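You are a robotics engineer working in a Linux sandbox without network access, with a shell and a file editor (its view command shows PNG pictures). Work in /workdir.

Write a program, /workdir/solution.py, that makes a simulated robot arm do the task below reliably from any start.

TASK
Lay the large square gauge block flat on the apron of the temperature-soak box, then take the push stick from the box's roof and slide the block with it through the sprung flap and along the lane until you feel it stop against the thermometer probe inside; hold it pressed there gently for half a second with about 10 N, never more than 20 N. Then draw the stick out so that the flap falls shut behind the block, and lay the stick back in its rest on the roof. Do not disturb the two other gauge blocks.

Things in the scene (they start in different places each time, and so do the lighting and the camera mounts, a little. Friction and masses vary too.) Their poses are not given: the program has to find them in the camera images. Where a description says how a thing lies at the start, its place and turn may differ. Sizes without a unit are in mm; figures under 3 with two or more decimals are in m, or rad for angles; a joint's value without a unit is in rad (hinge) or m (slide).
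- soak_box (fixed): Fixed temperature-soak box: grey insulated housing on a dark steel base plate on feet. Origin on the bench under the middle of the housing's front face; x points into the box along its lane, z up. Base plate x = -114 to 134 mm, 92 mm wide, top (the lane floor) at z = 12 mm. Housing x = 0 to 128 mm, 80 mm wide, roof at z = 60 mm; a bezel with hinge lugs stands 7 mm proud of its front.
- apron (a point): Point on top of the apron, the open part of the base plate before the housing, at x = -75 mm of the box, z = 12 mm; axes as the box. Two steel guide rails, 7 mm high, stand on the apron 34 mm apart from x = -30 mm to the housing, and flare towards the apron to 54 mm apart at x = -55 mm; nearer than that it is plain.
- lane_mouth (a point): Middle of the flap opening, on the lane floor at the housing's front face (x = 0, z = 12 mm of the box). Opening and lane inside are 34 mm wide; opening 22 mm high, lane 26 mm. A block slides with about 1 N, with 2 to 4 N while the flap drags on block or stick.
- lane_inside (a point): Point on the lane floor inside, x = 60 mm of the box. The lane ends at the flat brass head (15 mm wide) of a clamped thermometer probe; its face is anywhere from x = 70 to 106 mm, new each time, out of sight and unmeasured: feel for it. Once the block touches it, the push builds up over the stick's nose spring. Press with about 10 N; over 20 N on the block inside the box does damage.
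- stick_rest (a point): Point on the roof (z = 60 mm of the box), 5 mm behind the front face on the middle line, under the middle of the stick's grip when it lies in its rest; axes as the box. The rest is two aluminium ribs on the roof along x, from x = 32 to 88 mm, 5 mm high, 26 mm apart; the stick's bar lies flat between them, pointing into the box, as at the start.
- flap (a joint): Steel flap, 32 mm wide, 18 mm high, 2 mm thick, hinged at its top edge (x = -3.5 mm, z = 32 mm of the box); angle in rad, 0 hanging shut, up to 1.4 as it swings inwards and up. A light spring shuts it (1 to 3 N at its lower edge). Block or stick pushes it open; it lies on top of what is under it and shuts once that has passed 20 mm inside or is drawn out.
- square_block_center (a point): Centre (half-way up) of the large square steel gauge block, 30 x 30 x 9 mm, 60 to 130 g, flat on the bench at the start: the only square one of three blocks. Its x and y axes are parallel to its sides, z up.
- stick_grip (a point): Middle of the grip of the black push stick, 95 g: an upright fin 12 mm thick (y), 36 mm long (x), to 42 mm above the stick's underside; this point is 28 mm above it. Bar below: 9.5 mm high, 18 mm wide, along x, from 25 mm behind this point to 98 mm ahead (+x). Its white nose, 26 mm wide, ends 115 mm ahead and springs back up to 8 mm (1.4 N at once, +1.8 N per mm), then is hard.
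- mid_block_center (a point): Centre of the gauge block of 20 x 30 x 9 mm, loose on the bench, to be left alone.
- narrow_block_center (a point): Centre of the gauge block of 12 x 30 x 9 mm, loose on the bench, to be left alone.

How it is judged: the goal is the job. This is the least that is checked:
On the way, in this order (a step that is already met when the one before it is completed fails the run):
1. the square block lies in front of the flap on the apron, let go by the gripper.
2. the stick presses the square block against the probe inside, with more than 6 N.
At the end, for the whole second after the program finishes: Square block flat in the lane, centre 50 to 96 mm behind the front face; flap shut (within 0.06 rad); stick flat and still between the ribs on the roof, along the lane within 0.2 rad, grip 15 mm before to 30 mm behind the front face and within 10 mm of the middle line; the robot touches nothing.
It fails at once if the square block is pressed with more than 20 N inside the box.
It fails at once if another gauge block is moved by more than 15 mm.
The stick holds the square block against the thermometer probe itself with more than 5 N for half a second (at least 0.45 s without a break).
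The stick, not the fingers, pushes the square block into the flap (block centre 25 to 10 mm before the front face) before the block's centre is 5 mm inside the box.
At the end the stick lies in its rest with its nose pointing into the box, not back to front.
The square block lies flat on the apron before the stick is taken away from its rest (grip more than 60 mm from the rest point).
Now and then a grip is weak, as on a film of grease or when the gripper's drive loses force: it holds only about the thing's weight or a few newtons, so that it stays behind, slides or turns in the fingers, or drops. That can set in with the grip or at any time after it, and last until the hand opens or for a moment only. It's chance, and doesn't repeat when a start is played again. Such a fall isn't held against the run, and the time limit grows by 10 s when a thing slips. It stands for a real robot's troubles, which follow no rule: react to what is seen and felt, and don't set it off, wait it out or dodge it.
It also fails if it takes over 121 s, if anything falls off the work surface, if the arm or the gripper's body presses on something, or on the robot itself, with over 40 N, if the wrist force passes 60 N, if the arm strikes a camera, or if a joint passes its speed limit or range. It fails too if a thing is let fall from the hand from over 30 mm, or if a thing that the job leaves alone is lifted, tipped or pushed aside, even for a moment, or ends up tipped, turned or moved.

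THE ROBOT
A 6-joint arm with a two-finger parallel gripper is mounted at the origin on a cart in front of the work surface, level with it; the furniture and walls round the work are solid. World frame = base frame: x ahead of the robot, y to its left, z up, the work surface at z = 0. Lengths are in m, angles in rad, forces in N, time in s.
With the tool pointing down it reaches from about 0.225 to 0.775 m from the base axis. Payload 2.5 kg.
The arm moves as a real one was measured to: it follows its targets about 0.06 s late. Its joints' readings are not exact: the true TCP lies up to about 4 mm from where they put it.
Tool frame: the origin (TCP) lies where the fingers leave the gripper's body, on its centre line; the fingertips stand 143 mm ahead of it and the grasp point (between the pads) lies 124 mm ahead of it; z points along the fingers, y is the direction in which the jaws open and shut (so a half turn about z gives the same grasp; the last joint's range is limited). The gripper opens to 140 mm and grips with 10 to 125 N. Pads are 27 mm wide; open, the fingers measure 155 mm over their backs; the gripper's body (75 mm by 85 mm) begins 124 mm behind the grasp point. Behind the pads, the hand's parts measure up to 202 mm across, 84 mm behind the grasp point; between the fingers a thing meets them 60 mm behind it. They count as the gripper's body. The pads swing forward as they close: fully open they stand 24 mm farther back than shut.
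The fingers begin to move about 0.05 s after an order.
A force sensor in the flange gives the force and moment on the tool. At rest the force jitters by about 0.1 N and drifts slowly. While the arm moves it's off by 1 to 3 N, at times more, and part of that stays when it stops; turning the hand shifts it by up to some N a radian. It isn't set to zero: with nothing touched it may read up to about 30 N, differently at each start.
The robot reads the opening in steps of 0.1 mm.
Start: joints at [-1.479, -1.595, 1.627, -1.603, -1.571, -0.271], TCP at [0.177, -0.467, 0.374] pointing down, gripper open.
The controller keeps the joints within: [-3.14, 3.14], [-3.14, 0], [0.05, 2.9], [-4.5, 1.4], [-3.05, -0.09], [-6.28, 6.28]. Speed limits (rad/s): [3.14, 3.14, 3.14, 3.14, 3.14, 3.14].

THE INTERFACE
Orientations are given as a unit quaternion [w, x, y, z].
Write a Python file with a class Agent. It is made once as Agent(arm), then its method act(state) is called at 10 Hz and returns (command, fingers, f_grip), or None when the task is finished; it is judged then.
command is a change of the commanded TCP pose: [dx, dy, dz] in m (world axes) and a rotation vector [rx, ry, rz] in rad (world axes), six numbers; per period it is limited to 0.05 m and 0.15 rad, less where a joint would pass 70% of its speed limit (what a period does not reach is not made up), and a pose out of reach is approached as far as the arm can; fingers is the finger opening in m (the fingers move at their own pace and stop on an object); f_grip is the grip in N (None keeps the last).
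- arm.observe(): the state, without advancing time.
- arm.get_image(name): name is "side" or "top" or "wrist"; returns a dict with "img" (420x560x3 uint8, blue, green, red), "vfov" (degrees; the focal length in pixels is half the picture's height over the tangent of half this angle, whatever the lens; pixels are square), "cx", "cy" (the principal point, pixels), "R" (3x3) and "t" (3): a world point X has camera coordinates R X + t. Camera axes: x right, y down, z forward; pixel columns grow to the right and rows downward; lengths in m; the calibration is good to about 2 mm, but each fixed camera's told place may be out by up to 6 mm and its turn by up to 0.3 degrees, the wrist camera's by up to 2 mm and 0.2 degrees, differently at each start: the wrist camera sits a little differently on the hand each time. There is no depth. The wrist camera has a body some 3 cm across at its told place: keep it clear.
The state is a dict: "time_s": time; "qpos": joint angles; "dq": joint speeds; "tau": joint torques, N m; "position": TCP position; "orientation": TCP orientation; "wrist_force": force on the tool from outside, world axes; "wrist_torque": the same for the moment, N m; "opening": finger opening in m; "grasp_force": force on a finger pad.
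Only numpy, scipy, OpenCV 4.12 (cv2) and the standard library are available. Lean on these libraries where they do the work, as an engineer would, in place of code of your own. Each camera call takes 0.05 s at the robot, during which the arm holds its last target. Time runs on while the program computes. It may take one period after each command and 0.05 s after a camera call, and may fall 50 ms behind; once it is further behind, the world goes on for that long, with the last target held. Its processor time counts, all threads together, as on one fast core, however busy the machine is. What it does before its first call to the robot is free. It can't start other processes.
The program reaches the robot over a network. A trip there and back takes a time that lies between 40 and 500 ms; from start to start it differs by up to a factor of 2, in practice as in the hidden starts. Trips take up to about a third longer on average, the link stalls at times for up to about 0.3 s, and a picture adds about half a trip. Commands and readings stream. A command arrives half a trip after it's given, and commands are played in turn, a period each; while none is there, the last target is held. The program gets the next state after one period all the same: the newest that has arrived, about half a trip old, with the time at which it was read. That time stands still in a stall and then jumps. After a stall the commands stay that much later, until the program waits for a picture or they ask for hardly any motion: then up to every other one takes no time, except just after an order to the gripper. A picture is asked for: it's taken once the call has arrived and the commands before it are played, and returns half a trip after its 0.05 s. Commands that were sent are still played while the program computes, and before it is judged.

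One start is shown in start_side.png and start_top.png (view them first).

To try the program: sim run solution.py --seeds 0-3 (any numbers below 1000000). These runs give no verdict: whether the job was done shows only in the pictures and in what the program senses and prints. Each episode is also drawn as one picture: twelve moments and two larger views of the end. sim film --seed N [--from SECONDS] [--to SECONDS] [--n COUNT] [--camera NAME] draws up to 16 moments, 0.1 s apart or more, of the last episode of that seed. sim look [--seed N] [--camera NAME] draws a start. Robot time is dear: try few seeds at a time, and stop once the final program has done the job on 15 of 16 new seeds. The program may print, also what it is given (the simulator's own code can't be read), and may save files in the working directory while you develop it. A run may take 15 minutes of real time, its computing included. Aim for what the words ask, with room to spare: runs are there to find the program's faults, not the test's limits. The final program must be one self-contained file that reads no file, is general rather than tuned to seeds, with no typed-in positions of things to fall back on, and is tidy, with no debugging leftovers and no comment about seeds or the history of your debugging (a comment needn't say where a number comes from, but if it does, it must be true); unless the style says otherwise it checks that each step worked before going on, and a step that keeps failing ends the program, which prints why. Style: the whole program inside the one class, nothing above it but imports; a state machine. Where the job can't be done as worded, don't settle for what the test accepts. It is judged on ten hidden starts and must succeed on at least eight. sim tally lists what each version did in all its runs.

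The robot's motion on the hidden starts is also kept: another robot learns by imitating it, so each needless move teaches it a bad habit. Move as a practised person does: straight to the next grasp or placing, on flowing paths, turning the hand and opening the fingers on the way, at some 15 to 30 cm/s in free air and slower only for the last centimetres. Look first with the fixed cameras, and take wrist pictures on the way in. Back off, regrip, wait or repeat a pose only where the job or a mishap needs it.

View /workdir/start_side.png

View /workdir/start_top.png

```bash
cd /workdir; ls -la; sim --help; sim run --help; sim look --help; sim film --help; python3 -V; nproc
```

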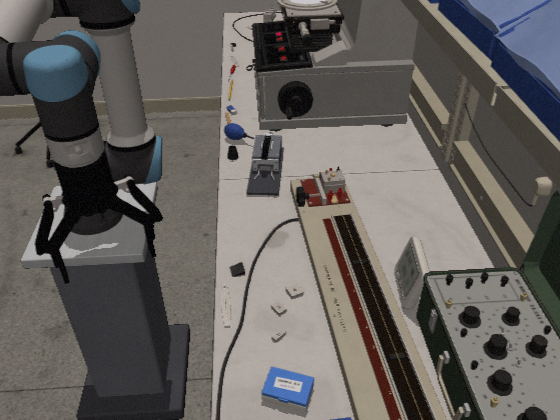

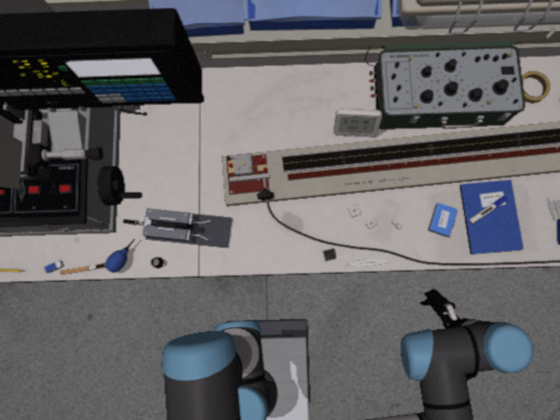

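```text
total 732
drwxr-xr-x  3 agent agent   4096 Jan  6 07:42 .
drwxr-xr-x 23 root  root    4096 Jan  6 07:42 ..
drwxr-xr-x  2 agent agent   4096 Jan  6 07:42 pics
-rw-r--r--  1 agent agent 401490 Jan  1  1970 start_side.png
-rw-r--r--  1 agent agent 331406 Jan  1  1970 start_top.png
usage: sim [-h] {run,look,film,tally} ...

positional arguments:
  {run,look,film,tally}

options:
  -h, --help            show this help message and exit
usage: sim run [-h] [--seeds SEEDS] [--film] program

positional arguments:
  program

options:
  -h, --help     show this help message and exit
  --seeds SEEDS
  --film
usage: sim look [-h] [--seed SEED] [--camera CAMERA]

options:
  -h, --help       show this help message and exit
  --seed SEED
  --camera CAMERA
usage: sim film [-h] [--seed SEED] [--from START] [--to STOP] [--n N]
                [--camera CAMERA]

options:
  -h, --help       show this help message and exit
  --seed SEED
  --from START
  --to STOP
  --n N
  --camera CAMERA
Python 3.13.15
4
```

```bash
cd /workdir; for s in 1 2 3; do sim look --seed $s; done; sim look --seed 1 --camera wrist; ls pics; sim tally
```

```text
picture: /workdir/pics/look_1.png
picture: /workdir/pics/look_2.png
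picture: /workdir/pics/look_3.png
picture: /workdir/pics/look_4.png
look_1.png
look_2.png
look_3.png
look_4.png
no runs yet
```

View /workdir/pics/look_1.png

View /workdir/pics/look_2.png

View /workdir/pics/look_3.png

View /workdir/pics/look_4.png

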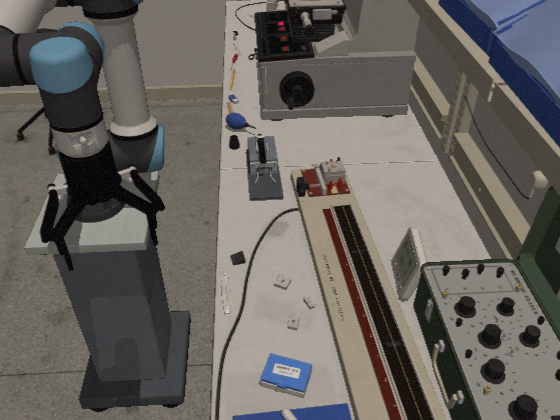

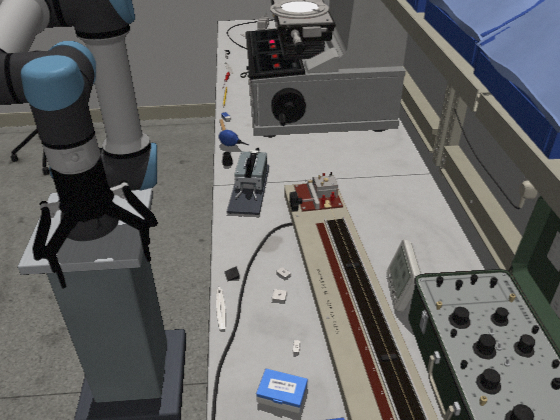

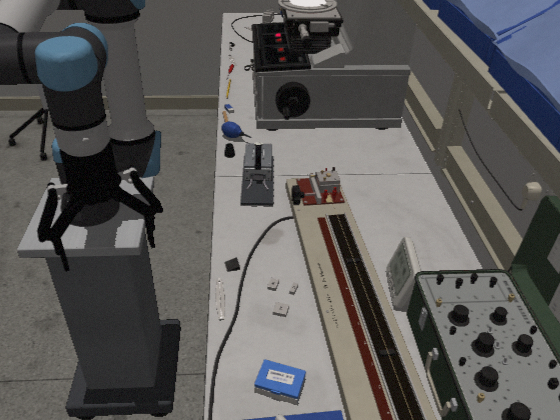

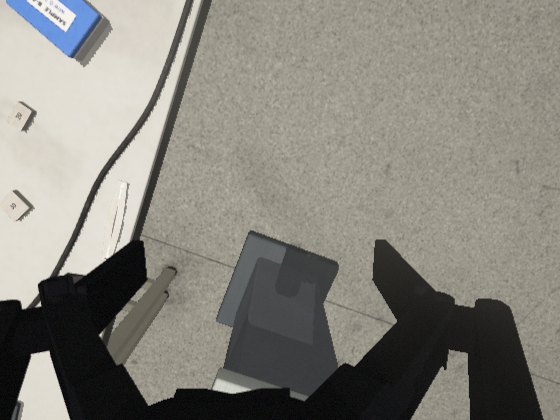

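```bash
cd /workdir; mkdir -p data; cat > grab.py <<'E'
import numpy as np, pickle, time
class Agent:
    def __init__(self, arm): self.arm=arm
    def act(self, s):
        d={n:self.arm.get_image(n) for n in ("top","side","wrist")}
        d['s']=s
        pickle.dump(d,open(f"/workdir/data/start_{time.time():.3f}.pkl","wb"))
        print(s, self.arm.observe()['time_s'])
        for n in ("top","side","wrist"):
            c=d[n]; R=np.array(c['R']);t=np.array(c['t'])
            print(n,{k:v for k,v in c.items() if k not in('img','R','t')},-R.T@t,R.round(3).tolist())
        return None
E
time sim run grab.py --seeds 0-1; ls data
```

```text
seed 0: ran (2.58 s)
  peaks (forces smoothed over 0.04 s; joint_speed as a share of its limit): {'wrist_N': 0.03, 'joint_speed': 0.0}
  printed:
    {'time_s': 0.0, 'qpos': array([-1.479324, -1.594512,  1.627236, -1.603488, -1.5708  , -0.271356]), 'dq': array([ 0.00130527, -0.00105941, -0.00276495, -0.00142292, -0.00228733,
            0.0001685 ]), 'tau': array([ 1.24644131e-02, -2.26379631e+01, -2.36982307e+01, -2.64640881e+00,
           -2.45920832e-03,  6.38455023e-03]), 'position': array([ 0.17744035, -0.46745143,  0.37428574]), 'orientation': array([-1.12328555e-05,  8.23079535e-01, -5.67926121e-01, -1.17665408e-05]), 'wrist_force': array([  4.8478559 ,   9.08171613, -15.19682814]), 'wrist_torque': array([ 0.29412757, -0.01970774,  0.08263212]), 'grasp_force': 0.0, 'opening': 0.139992} 1.1583
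    top {'vfov': 48.52977378723693, 'cx': 288.98874036683065, 'cy': 211.34636848378454} [ 0.29110542 -0.10135757  1.37907458] [[0.003, -1.0, 0.002], [-0.988, -0.003, -0.156], [0.156, -0.002, -0.988]]
    side {'vfov': 43.24321976048568, 'cx': 272.81108419546325, 'cy': 209.44370013632718} [ 0.40824627 -1.16489653  0.87542079] [[0.997, -0.08, -0.019], [-0.064, -0.604, -0.794], [0.052, 0.793, -0.607]]
    wrist {'vfov': 62.63029460763854, 'cx': 280.3704043321013, 'cy': 210.87065256638834} [ 0.19435564 -0.5445811   0.45578104] [[-0.935, -0.355, -0.0], [-0.346, 0.909, 0.235], [-0.083, 0.219, -0.972]]
seed 1: ran (2.68 s)
  peaks (forces smoothed over 0.04 s; joint_speed as a share of its limit): {'wrist_N': 0.03, 'joint_speed': 0.0}
  printed:
    {'time_s': 0.0, 'qpos': array([-1.4793  , -1.594488,  1.6272  , -1.603524, -1.570788, -0.271284]), 'dq': array([-0.0006804 ,  0.00034035, -0.00234144, -0.00034735,  0.00323818,
            0.00267396]), 'tau': array([ 1.59514646e-02, -2.26590493e+01, -2.36902720e+01, -2.64402078e+00,
            1.53100299e-02,  1.49268726e-02]), 'position': array([ 0.17745579, -0.46746686,  0.37429548]), 'orientation': array([ 3.34860844e-06,  8.23065905e-01, -5.67945874e-01,  8.21784883e-06]), 'wrist_force': array([ 1.28725489, -8.82603203, -3.92324496]), 'wrist_torque': array([0.02473007, 0.00212236, 0.01185864]), 'grasp_force': 0.0, 'opening': 0.139992} 1.2417
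    top {'vfov': 48.52977378723693, 'cx': 288.98874036683065, 'cy': 211.34636848378454} [ 0.29088165 -0.11204817  1.37459082] [[-0.019, -1.0, 0.004], [-0.991, 0.018, -0.132], [0.132, -0.007, -0.991]]
    side {'vfov': 43.24321976048568, 'cx': 272.81108419546325, 'cy': 209.44370013632718} [ 0.42582858 -1.15990493  0.89862336] [[0.998, -0.059, -0.009], [-0.044, -0.631, -0.775], [0.04, 0.774, -0.632]]
    wrist {'vfov': 62.63029460763854, 'cx': 280.3704043321013, 'cy': 210.87065256638834} [ 0.19435416 -0.54458149  0.45578129] [[-0.935, -0.355, -0.0], [-0.346, 0.909, 0.235], [-0.083, 0.219, -0.972]]
2 run
start_1799221440.669.pkl
start_1799221441.329.pkl

real	0m4.017s
user	0m0.030s
sys	0m0.004s
```

```bash
cd /workdir; sed -i '/print/d;/for n in ("top","side","wrist"):$/d;/c=d\[n\]/d' grab.py; cat grab.py; sim run grab.py --seeds 2-11 | grep seed
cat > util.py <<'E'
import numpy as np, cv2, pickle, glob
def K(c):
    f=210/np.tan(np.radians(c['vfov'])/2); return np.array([[f,0,c['cx']],[0,f,c['cy']],[0,0,1]])
def proj(c,X):
    p=(np.asarray(X)@np.array(c['R']).T+c['t'])@K(c).T; return p[...,:2]/p[...,2:]
def ortho(c,x0,x1,y0,y1,z,res):
    xs=np.arange(x1,x0,-res); ys=np.arange(y1,y0,-res)
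    X,Y=np.meshgrid(xs,ys,indexing='ij'); p=proj(c,np.stack([X,Y,np.full_like(X,z)],-1)).astype('f4')
    return cv2.remap(c['img'],p[...,0],p[...,1],cv2.INTER_CUBIC)
def starts(): return [pickle.load(open(f,'rb')) for f in sorted(glob.glob('/workdir/data/start_*.pkl'))]
E
python3 -c "
from util import *
S=starts()
ims=[ortho(d['top'],.30,.62,-.5,.45,0.01,.001) for d in S]
cv2.imwrite('o1.png',np.vstack([np.hstack(ims[i:i+2]) for i in range(0,12,2)]))
ims=[ortho(d['side'],.30,.62,-.5,.45,0.01,.001) for d in S]
cv2.imwrite('o2.png',np.vstack([np.hstack(ims[i:i+2]) for i in range(0,12,2)]))
"
```

View /workdir/o1.png

View /workdir/o2.png

```text
import numpy as np, pickle, time
class Agent:
    def __init__(self, arm): self.arm=arm
    def act(self, s):
        d={n:self.arm.get_image(n) for n in ("top","side","wrist")}
        d['s']=s
        pickle.dump(d,open(f"/workdir/data/start_{time.time():.3f}.pkl","wb"))
        return None
seed 2: ran (2.28 s)
seed 3: ran (2.56 s)
seed 4: ran (2.78 s)
seed 5: ran (2.29 s)
seed 6: ran (2.3 s)
seed 7: ran (2.72 s)
seed 8: ran (2.38 s)
seed 9: ran (2.24 s)
seed 10: ran (2.57 s)
seed 11: ran (2.28 s)
```

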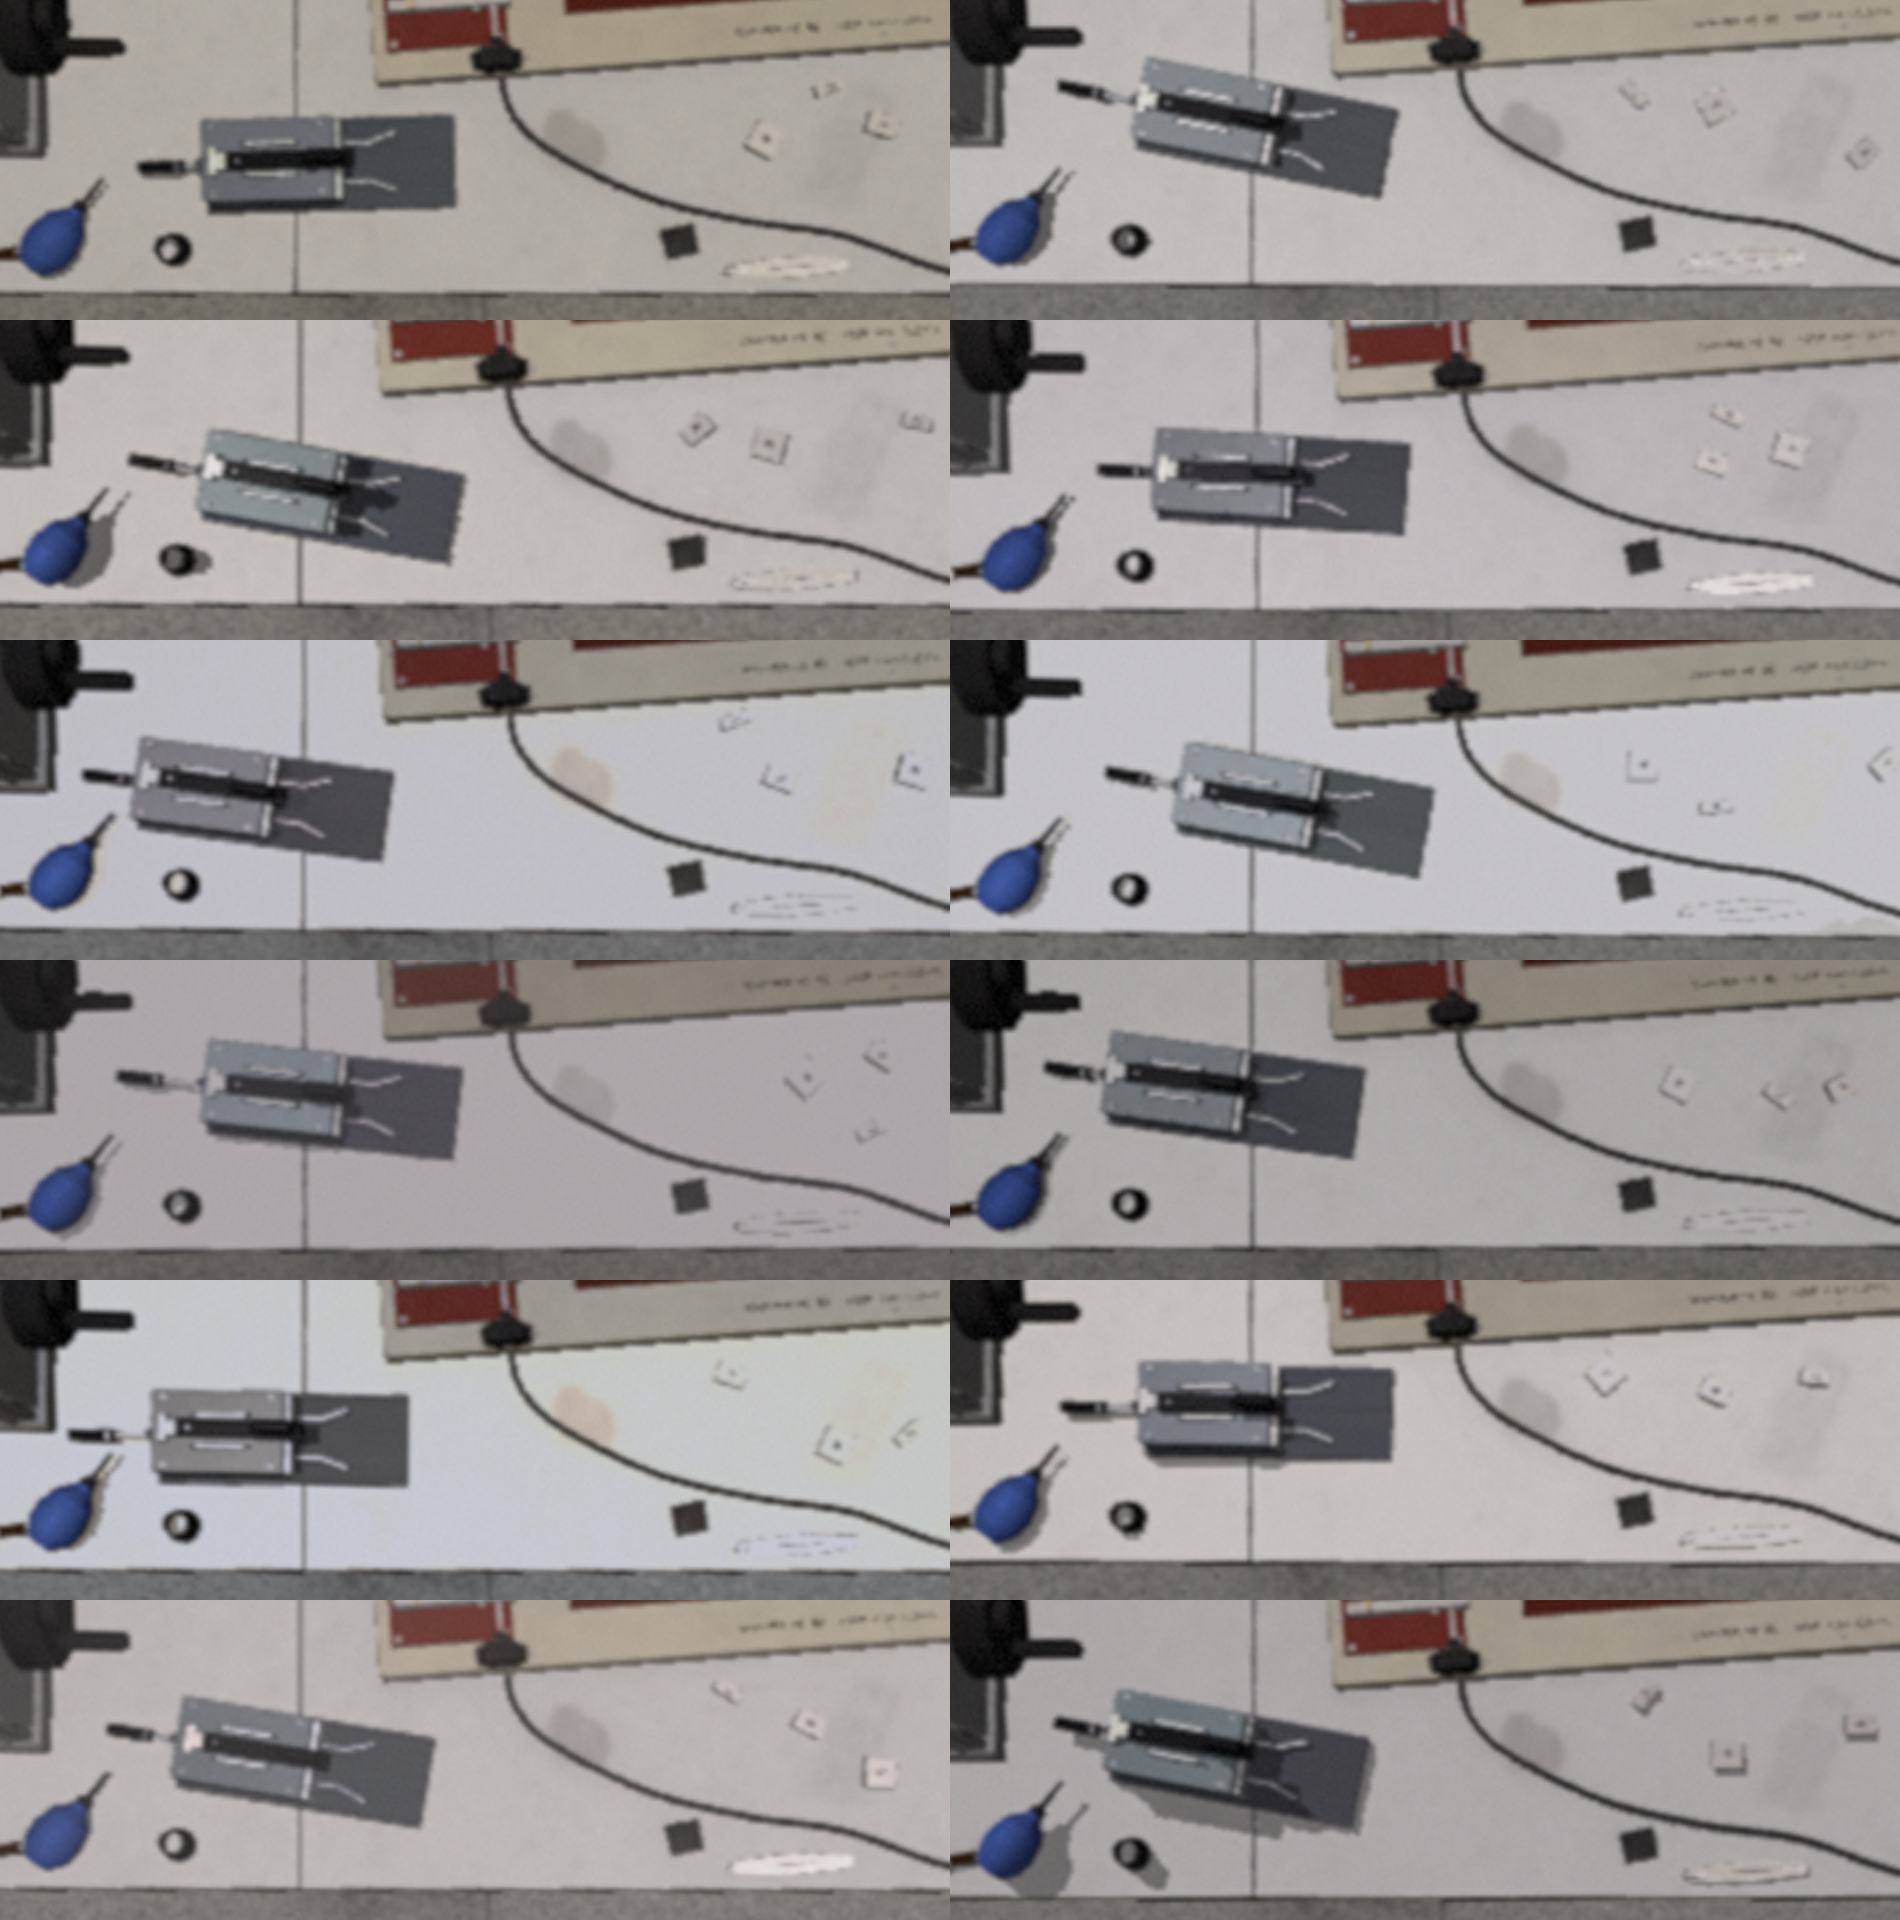

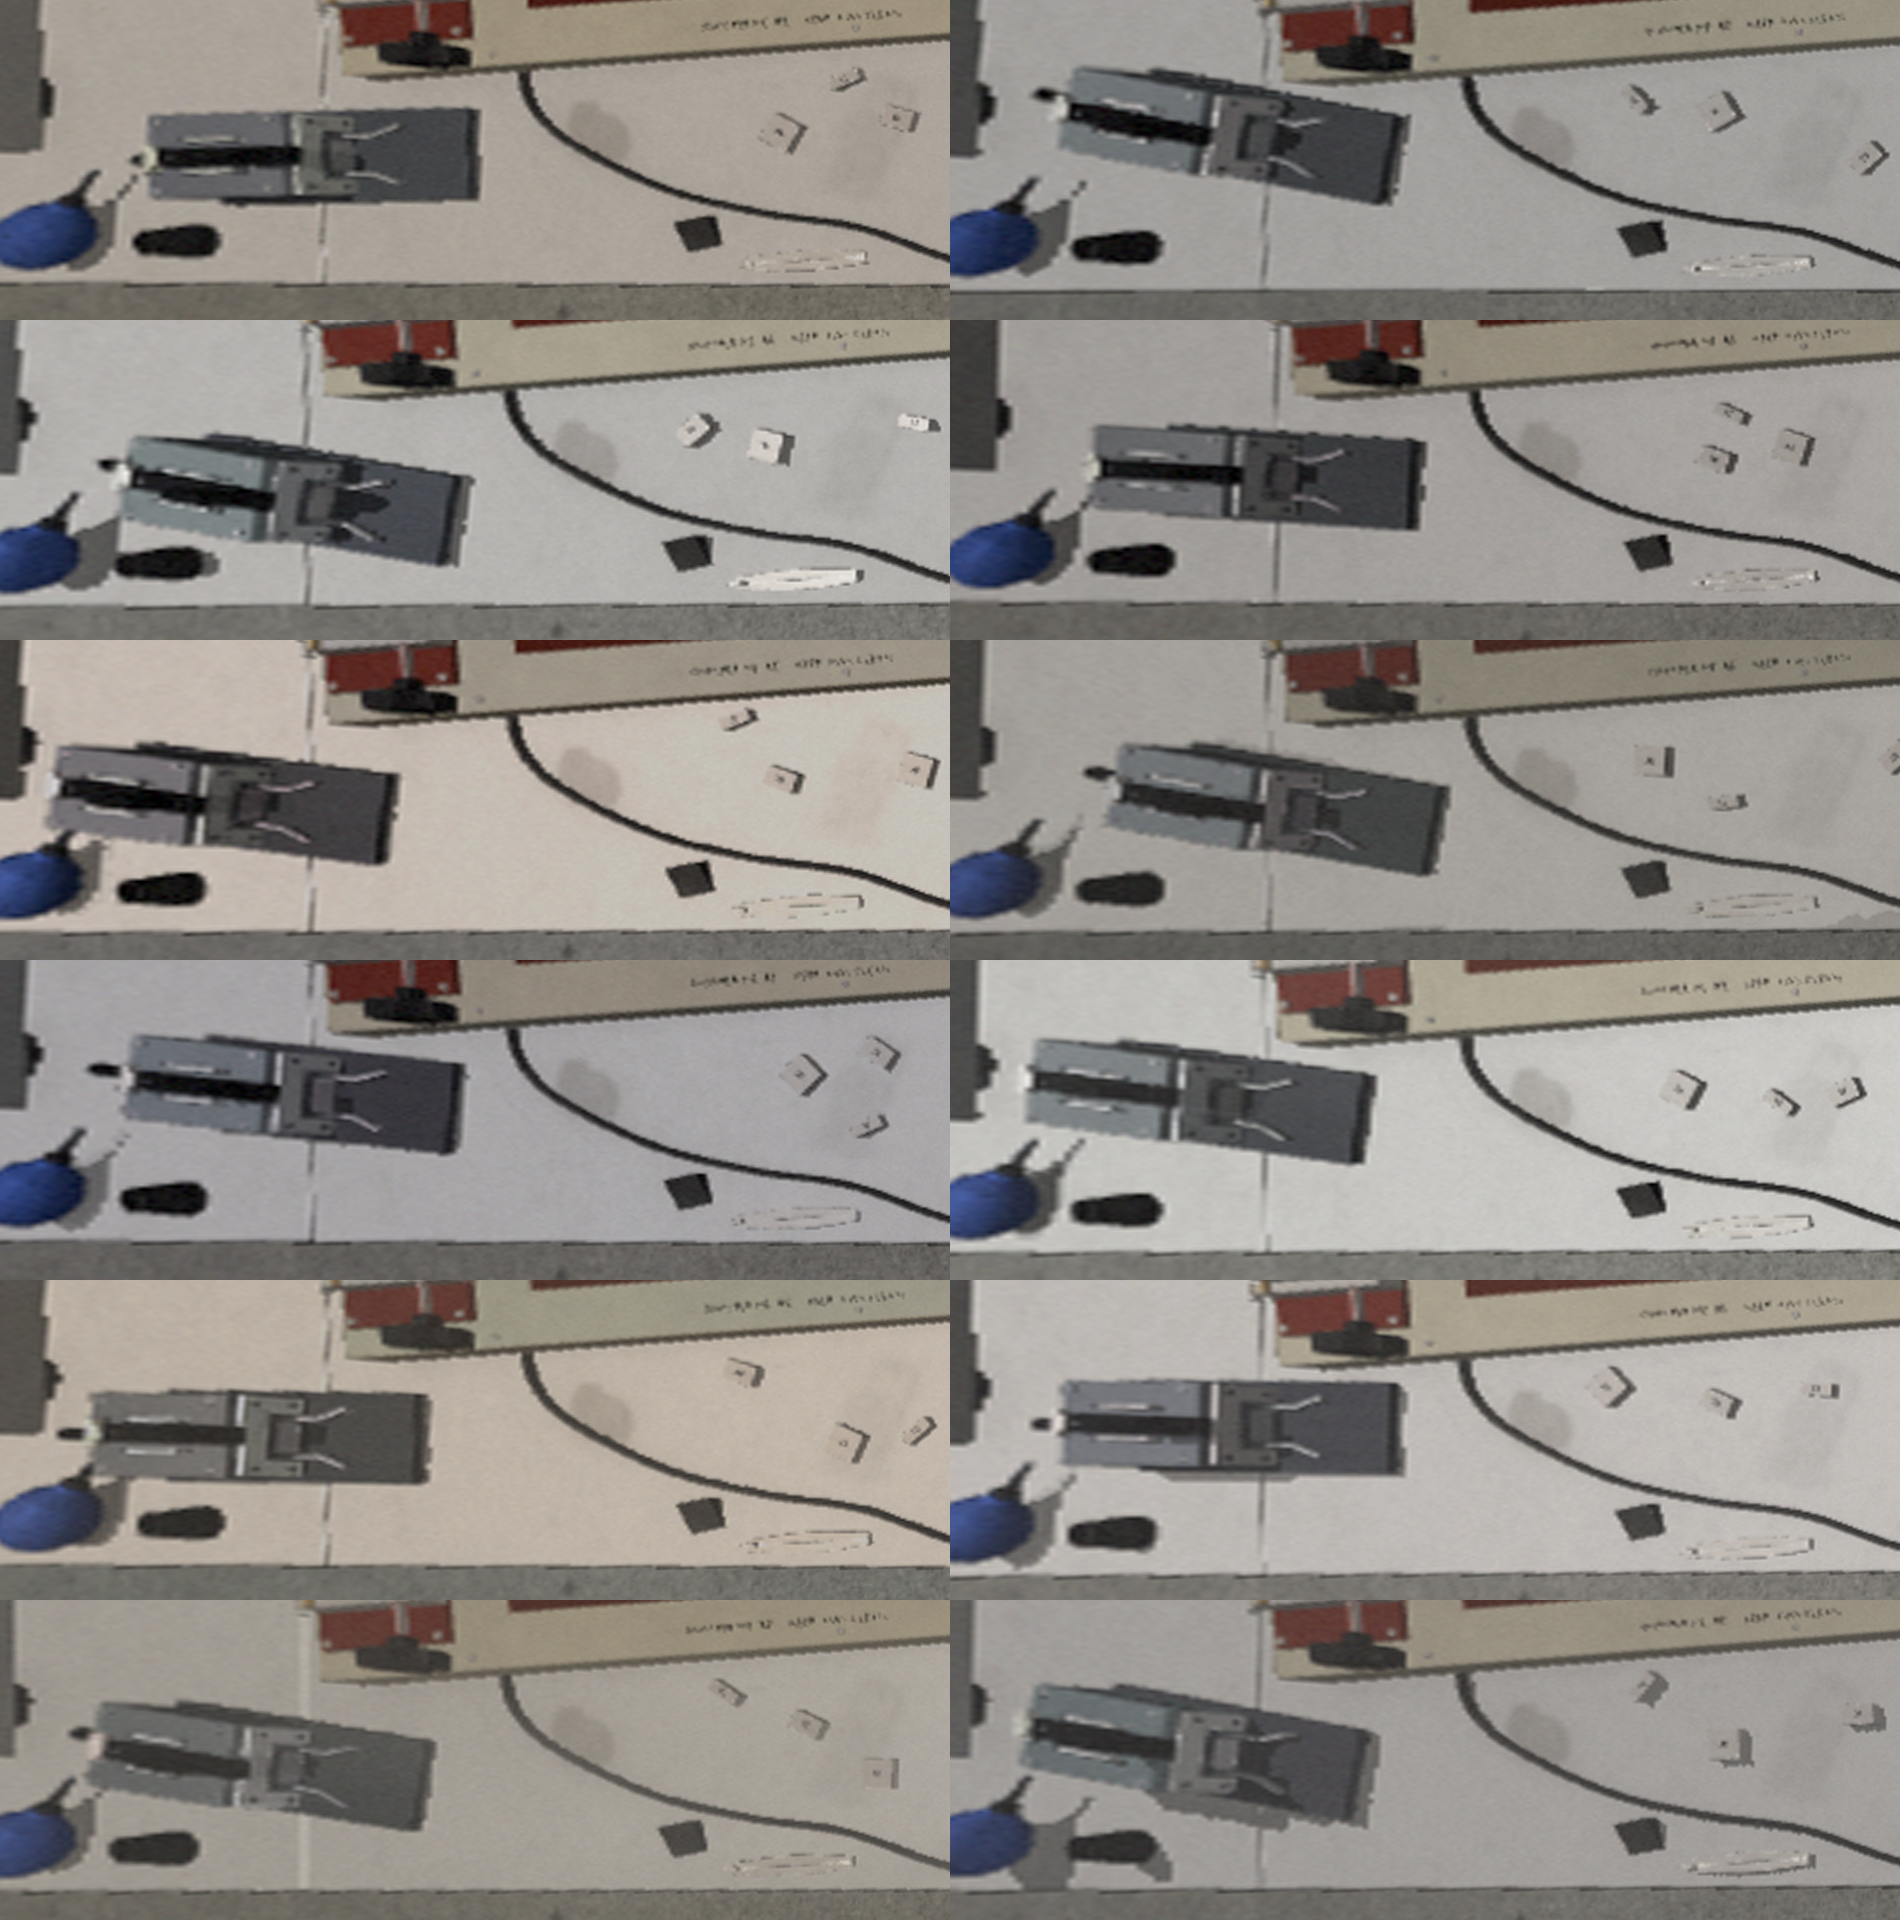

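```bash
cd /workdir; cat > explore.py <<'E'
import numpy as np, pickle, time, cv2
from scipy.spatial.transform import Rotation as Rot
class Agent:
    def __init__(self, arm): self.arm=arm; self.g=None; self.log=[]; self.pics=[]
    def K(self,c):
        f=210/np.tan(np.radians(c['vfov'])/2); return np.array([[f,0,c['cx']],[0,f,c['cy']],[0,0,1]])
    def find_box(self,c):
        res=.004; x0,y0=.2,-.65
        H=self.K(c)@np.c_[c['R'][:,0]*res,c['R'][:,1]*res,c['R']@[x0,y0,.03]+c['t']]
        g=cv2.warpPerspective(cv2.cvtColor(c['img'],cv2.COLOR_BGR2GRAY),H,(150,325),flags=cv2.INTER_LINEAR|cv2.WARP_INVERSE_MAP).astype('f4')
        u,v=np.meshgrid(*[np.arange(-40,41)*res]*2); best=(-1,)
        for a in np.radians(np.arange(0,360,5)):
            x=u*np.cos(a)+v*np.sin(a); y=-u*np.sin(a)+v*np.cos(a)
            T=np.ones_like(x); T[(x>-.114)&(x<.134)&(abs(y)<.046)]=.35; T[(x>0)&(x<.128)&(abs(y)<.04)]=.65; T[(x>-.02)&(x<.105)&(abs(y)<.009)]=.1
            M=((x>-.134)&(x<.134)&(abs(y)<.066))
            r=cv2.matchTemplate(g,T.astype('f4'),cv2.TM_CCOEFF_NORMED,mask=M.astype('f4'))
            _,m,_,l=cv2.minMaxLoc(np.nan_to_num(r,posinf=0))
            if m>best[0]: best=(m,x0+(l[0]+40)*res,y0+(l[1]+40)*res,a)
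        return best
    def act(self,s):
        self.s=s
        if self.g is None:
            self.p=np.r_[s['position'],0]; q=s['orientation']; R=Rot.from_quat(q,scalar_first=True).as_matrix(); self.p[3]=np.arctan2(R[1,0],R[0,0]); self.o=.14
            self.g=self.run()
        self.log.append((s,self.p.copy()))
        try: d=next(self.g)
        except StopIteration:
            pickle.dump((self.log,self.pics),open(f"/workdir/data/ex_{time.time():.3f}.pkl","wb")); return None
        self.p=self.p+d
        return np.r_[d[:3],0,0,d[3]],self.o,60
    def go(self,t,v=.25):
        d=np.array(t)-self.p; n=int(np.ceil(10*max(np.linalg.norm(d[:3])/v*1.57,abs(d[3])*1.57/1.2,.5)))
        for k in np.diff((1-np.cos(np.linspace(0,np.pi,n+1)))/2): yield d*k
    def wait(self,n):
        for _ in range(n): yield np.zeros(4)
    def snap(self,n='wrist'):
        c=self.arm.get_image(n); c['name']=n; c['p']=self.p.copy(); c['s']=self.arm.observe(); self.pics.append(c); return c
    def run(self):
        c=self.snap('top'); self.snap('side'); t=time.process_time(); b=self.find_box(c); print(b,time.process_time()-t)
        _,bx,by,a=b
        B=lambda x,y,z:(bx+x*np.cos(a)-y*np.sin(a),by+x*np.sin(a)+y*np.cos(a),z+.143,a)
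        self.o=.055
        yield from self.go((.47,-.35,.143+.12,0)); self.snap()
        yield from self.wait(3); self.snap()
        yield from self.go((.47,-.30,.143+.05,.5)); self.snap()
        self.o=.03
        yield from self.go(B(-.075,0,.06)); self.snap(); self.snap('top'); self.snap('side')
        self.o=.04
        yield from self.go(B(-.075,0,.12))
        yield from self.go(B(0.005,0,.125)); self.snap()
        self.o=.012
        yield from self.go(B(-.075,0,.12))
        yield from self.go(B(-.215,0,.04)); self.snap(); self.snap('top'); self.snap('side')
        # feel the bench
        yield from self.go(B(-.18,0,.008)); yield from self.wait(8); f0=self.s['wrist_force']
        for i in range(80):
            if self.s['wrist_force'][2]-f0[2]>6: break
            yield np.array([0,0,-.0002,0])
        yield from self.wait(6)
        yield from self.go(B(-.18,0,.03)); yield from self.wait(5)
E
sim run explore.py --seeds 4-5
python3 -c "
from util import *
for k,f in enumerate(sorted(glob.glob('data/ex_*'))):
    log,pics=pickle.load(open(f,'rb'))
    ims=[c['img'] for c in pics[2:]]; ims+=[ims[0]*0]*(12-len(ims))
    cv2.imwrite(f'e{k}.png',np.vstack([np.hstack(ims[i:i+3]) for i in range(0,12,3)]))
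"
```

View /workdir/e0.png

```text
seed 4: ran (22.72 s, 0.47 s of it while the program computed)
  peaks (forces smoothed over 0.04 s; joint_speed as a share of its limit): {'wrist_N': 32.61, 'joint_speed': 0.31}
  printed:
    (0.8902857303619385, 0.448, 0.08199999999999996, np.float64(1.3962634015954636)) 0.476204913
seed 5: ran (21.07 s, 0.46 s of it while the program computed)
  peaks (forces smoothed over 0.04 s; joint_speed as a share of its limit): {'wrist_N': 26.1, 'joint_speed': 0.31}
  printed:
    (0.8504698872566223, 0.456, 0.17000000000000004, np.float64(1.3962634015954636)) 0.481341915
seed 4 drawn, picture: /workdir/pics/film_14_4.png
seed 5 drawn, picture: /workdir/pics/film_14_5.png
2 run
```

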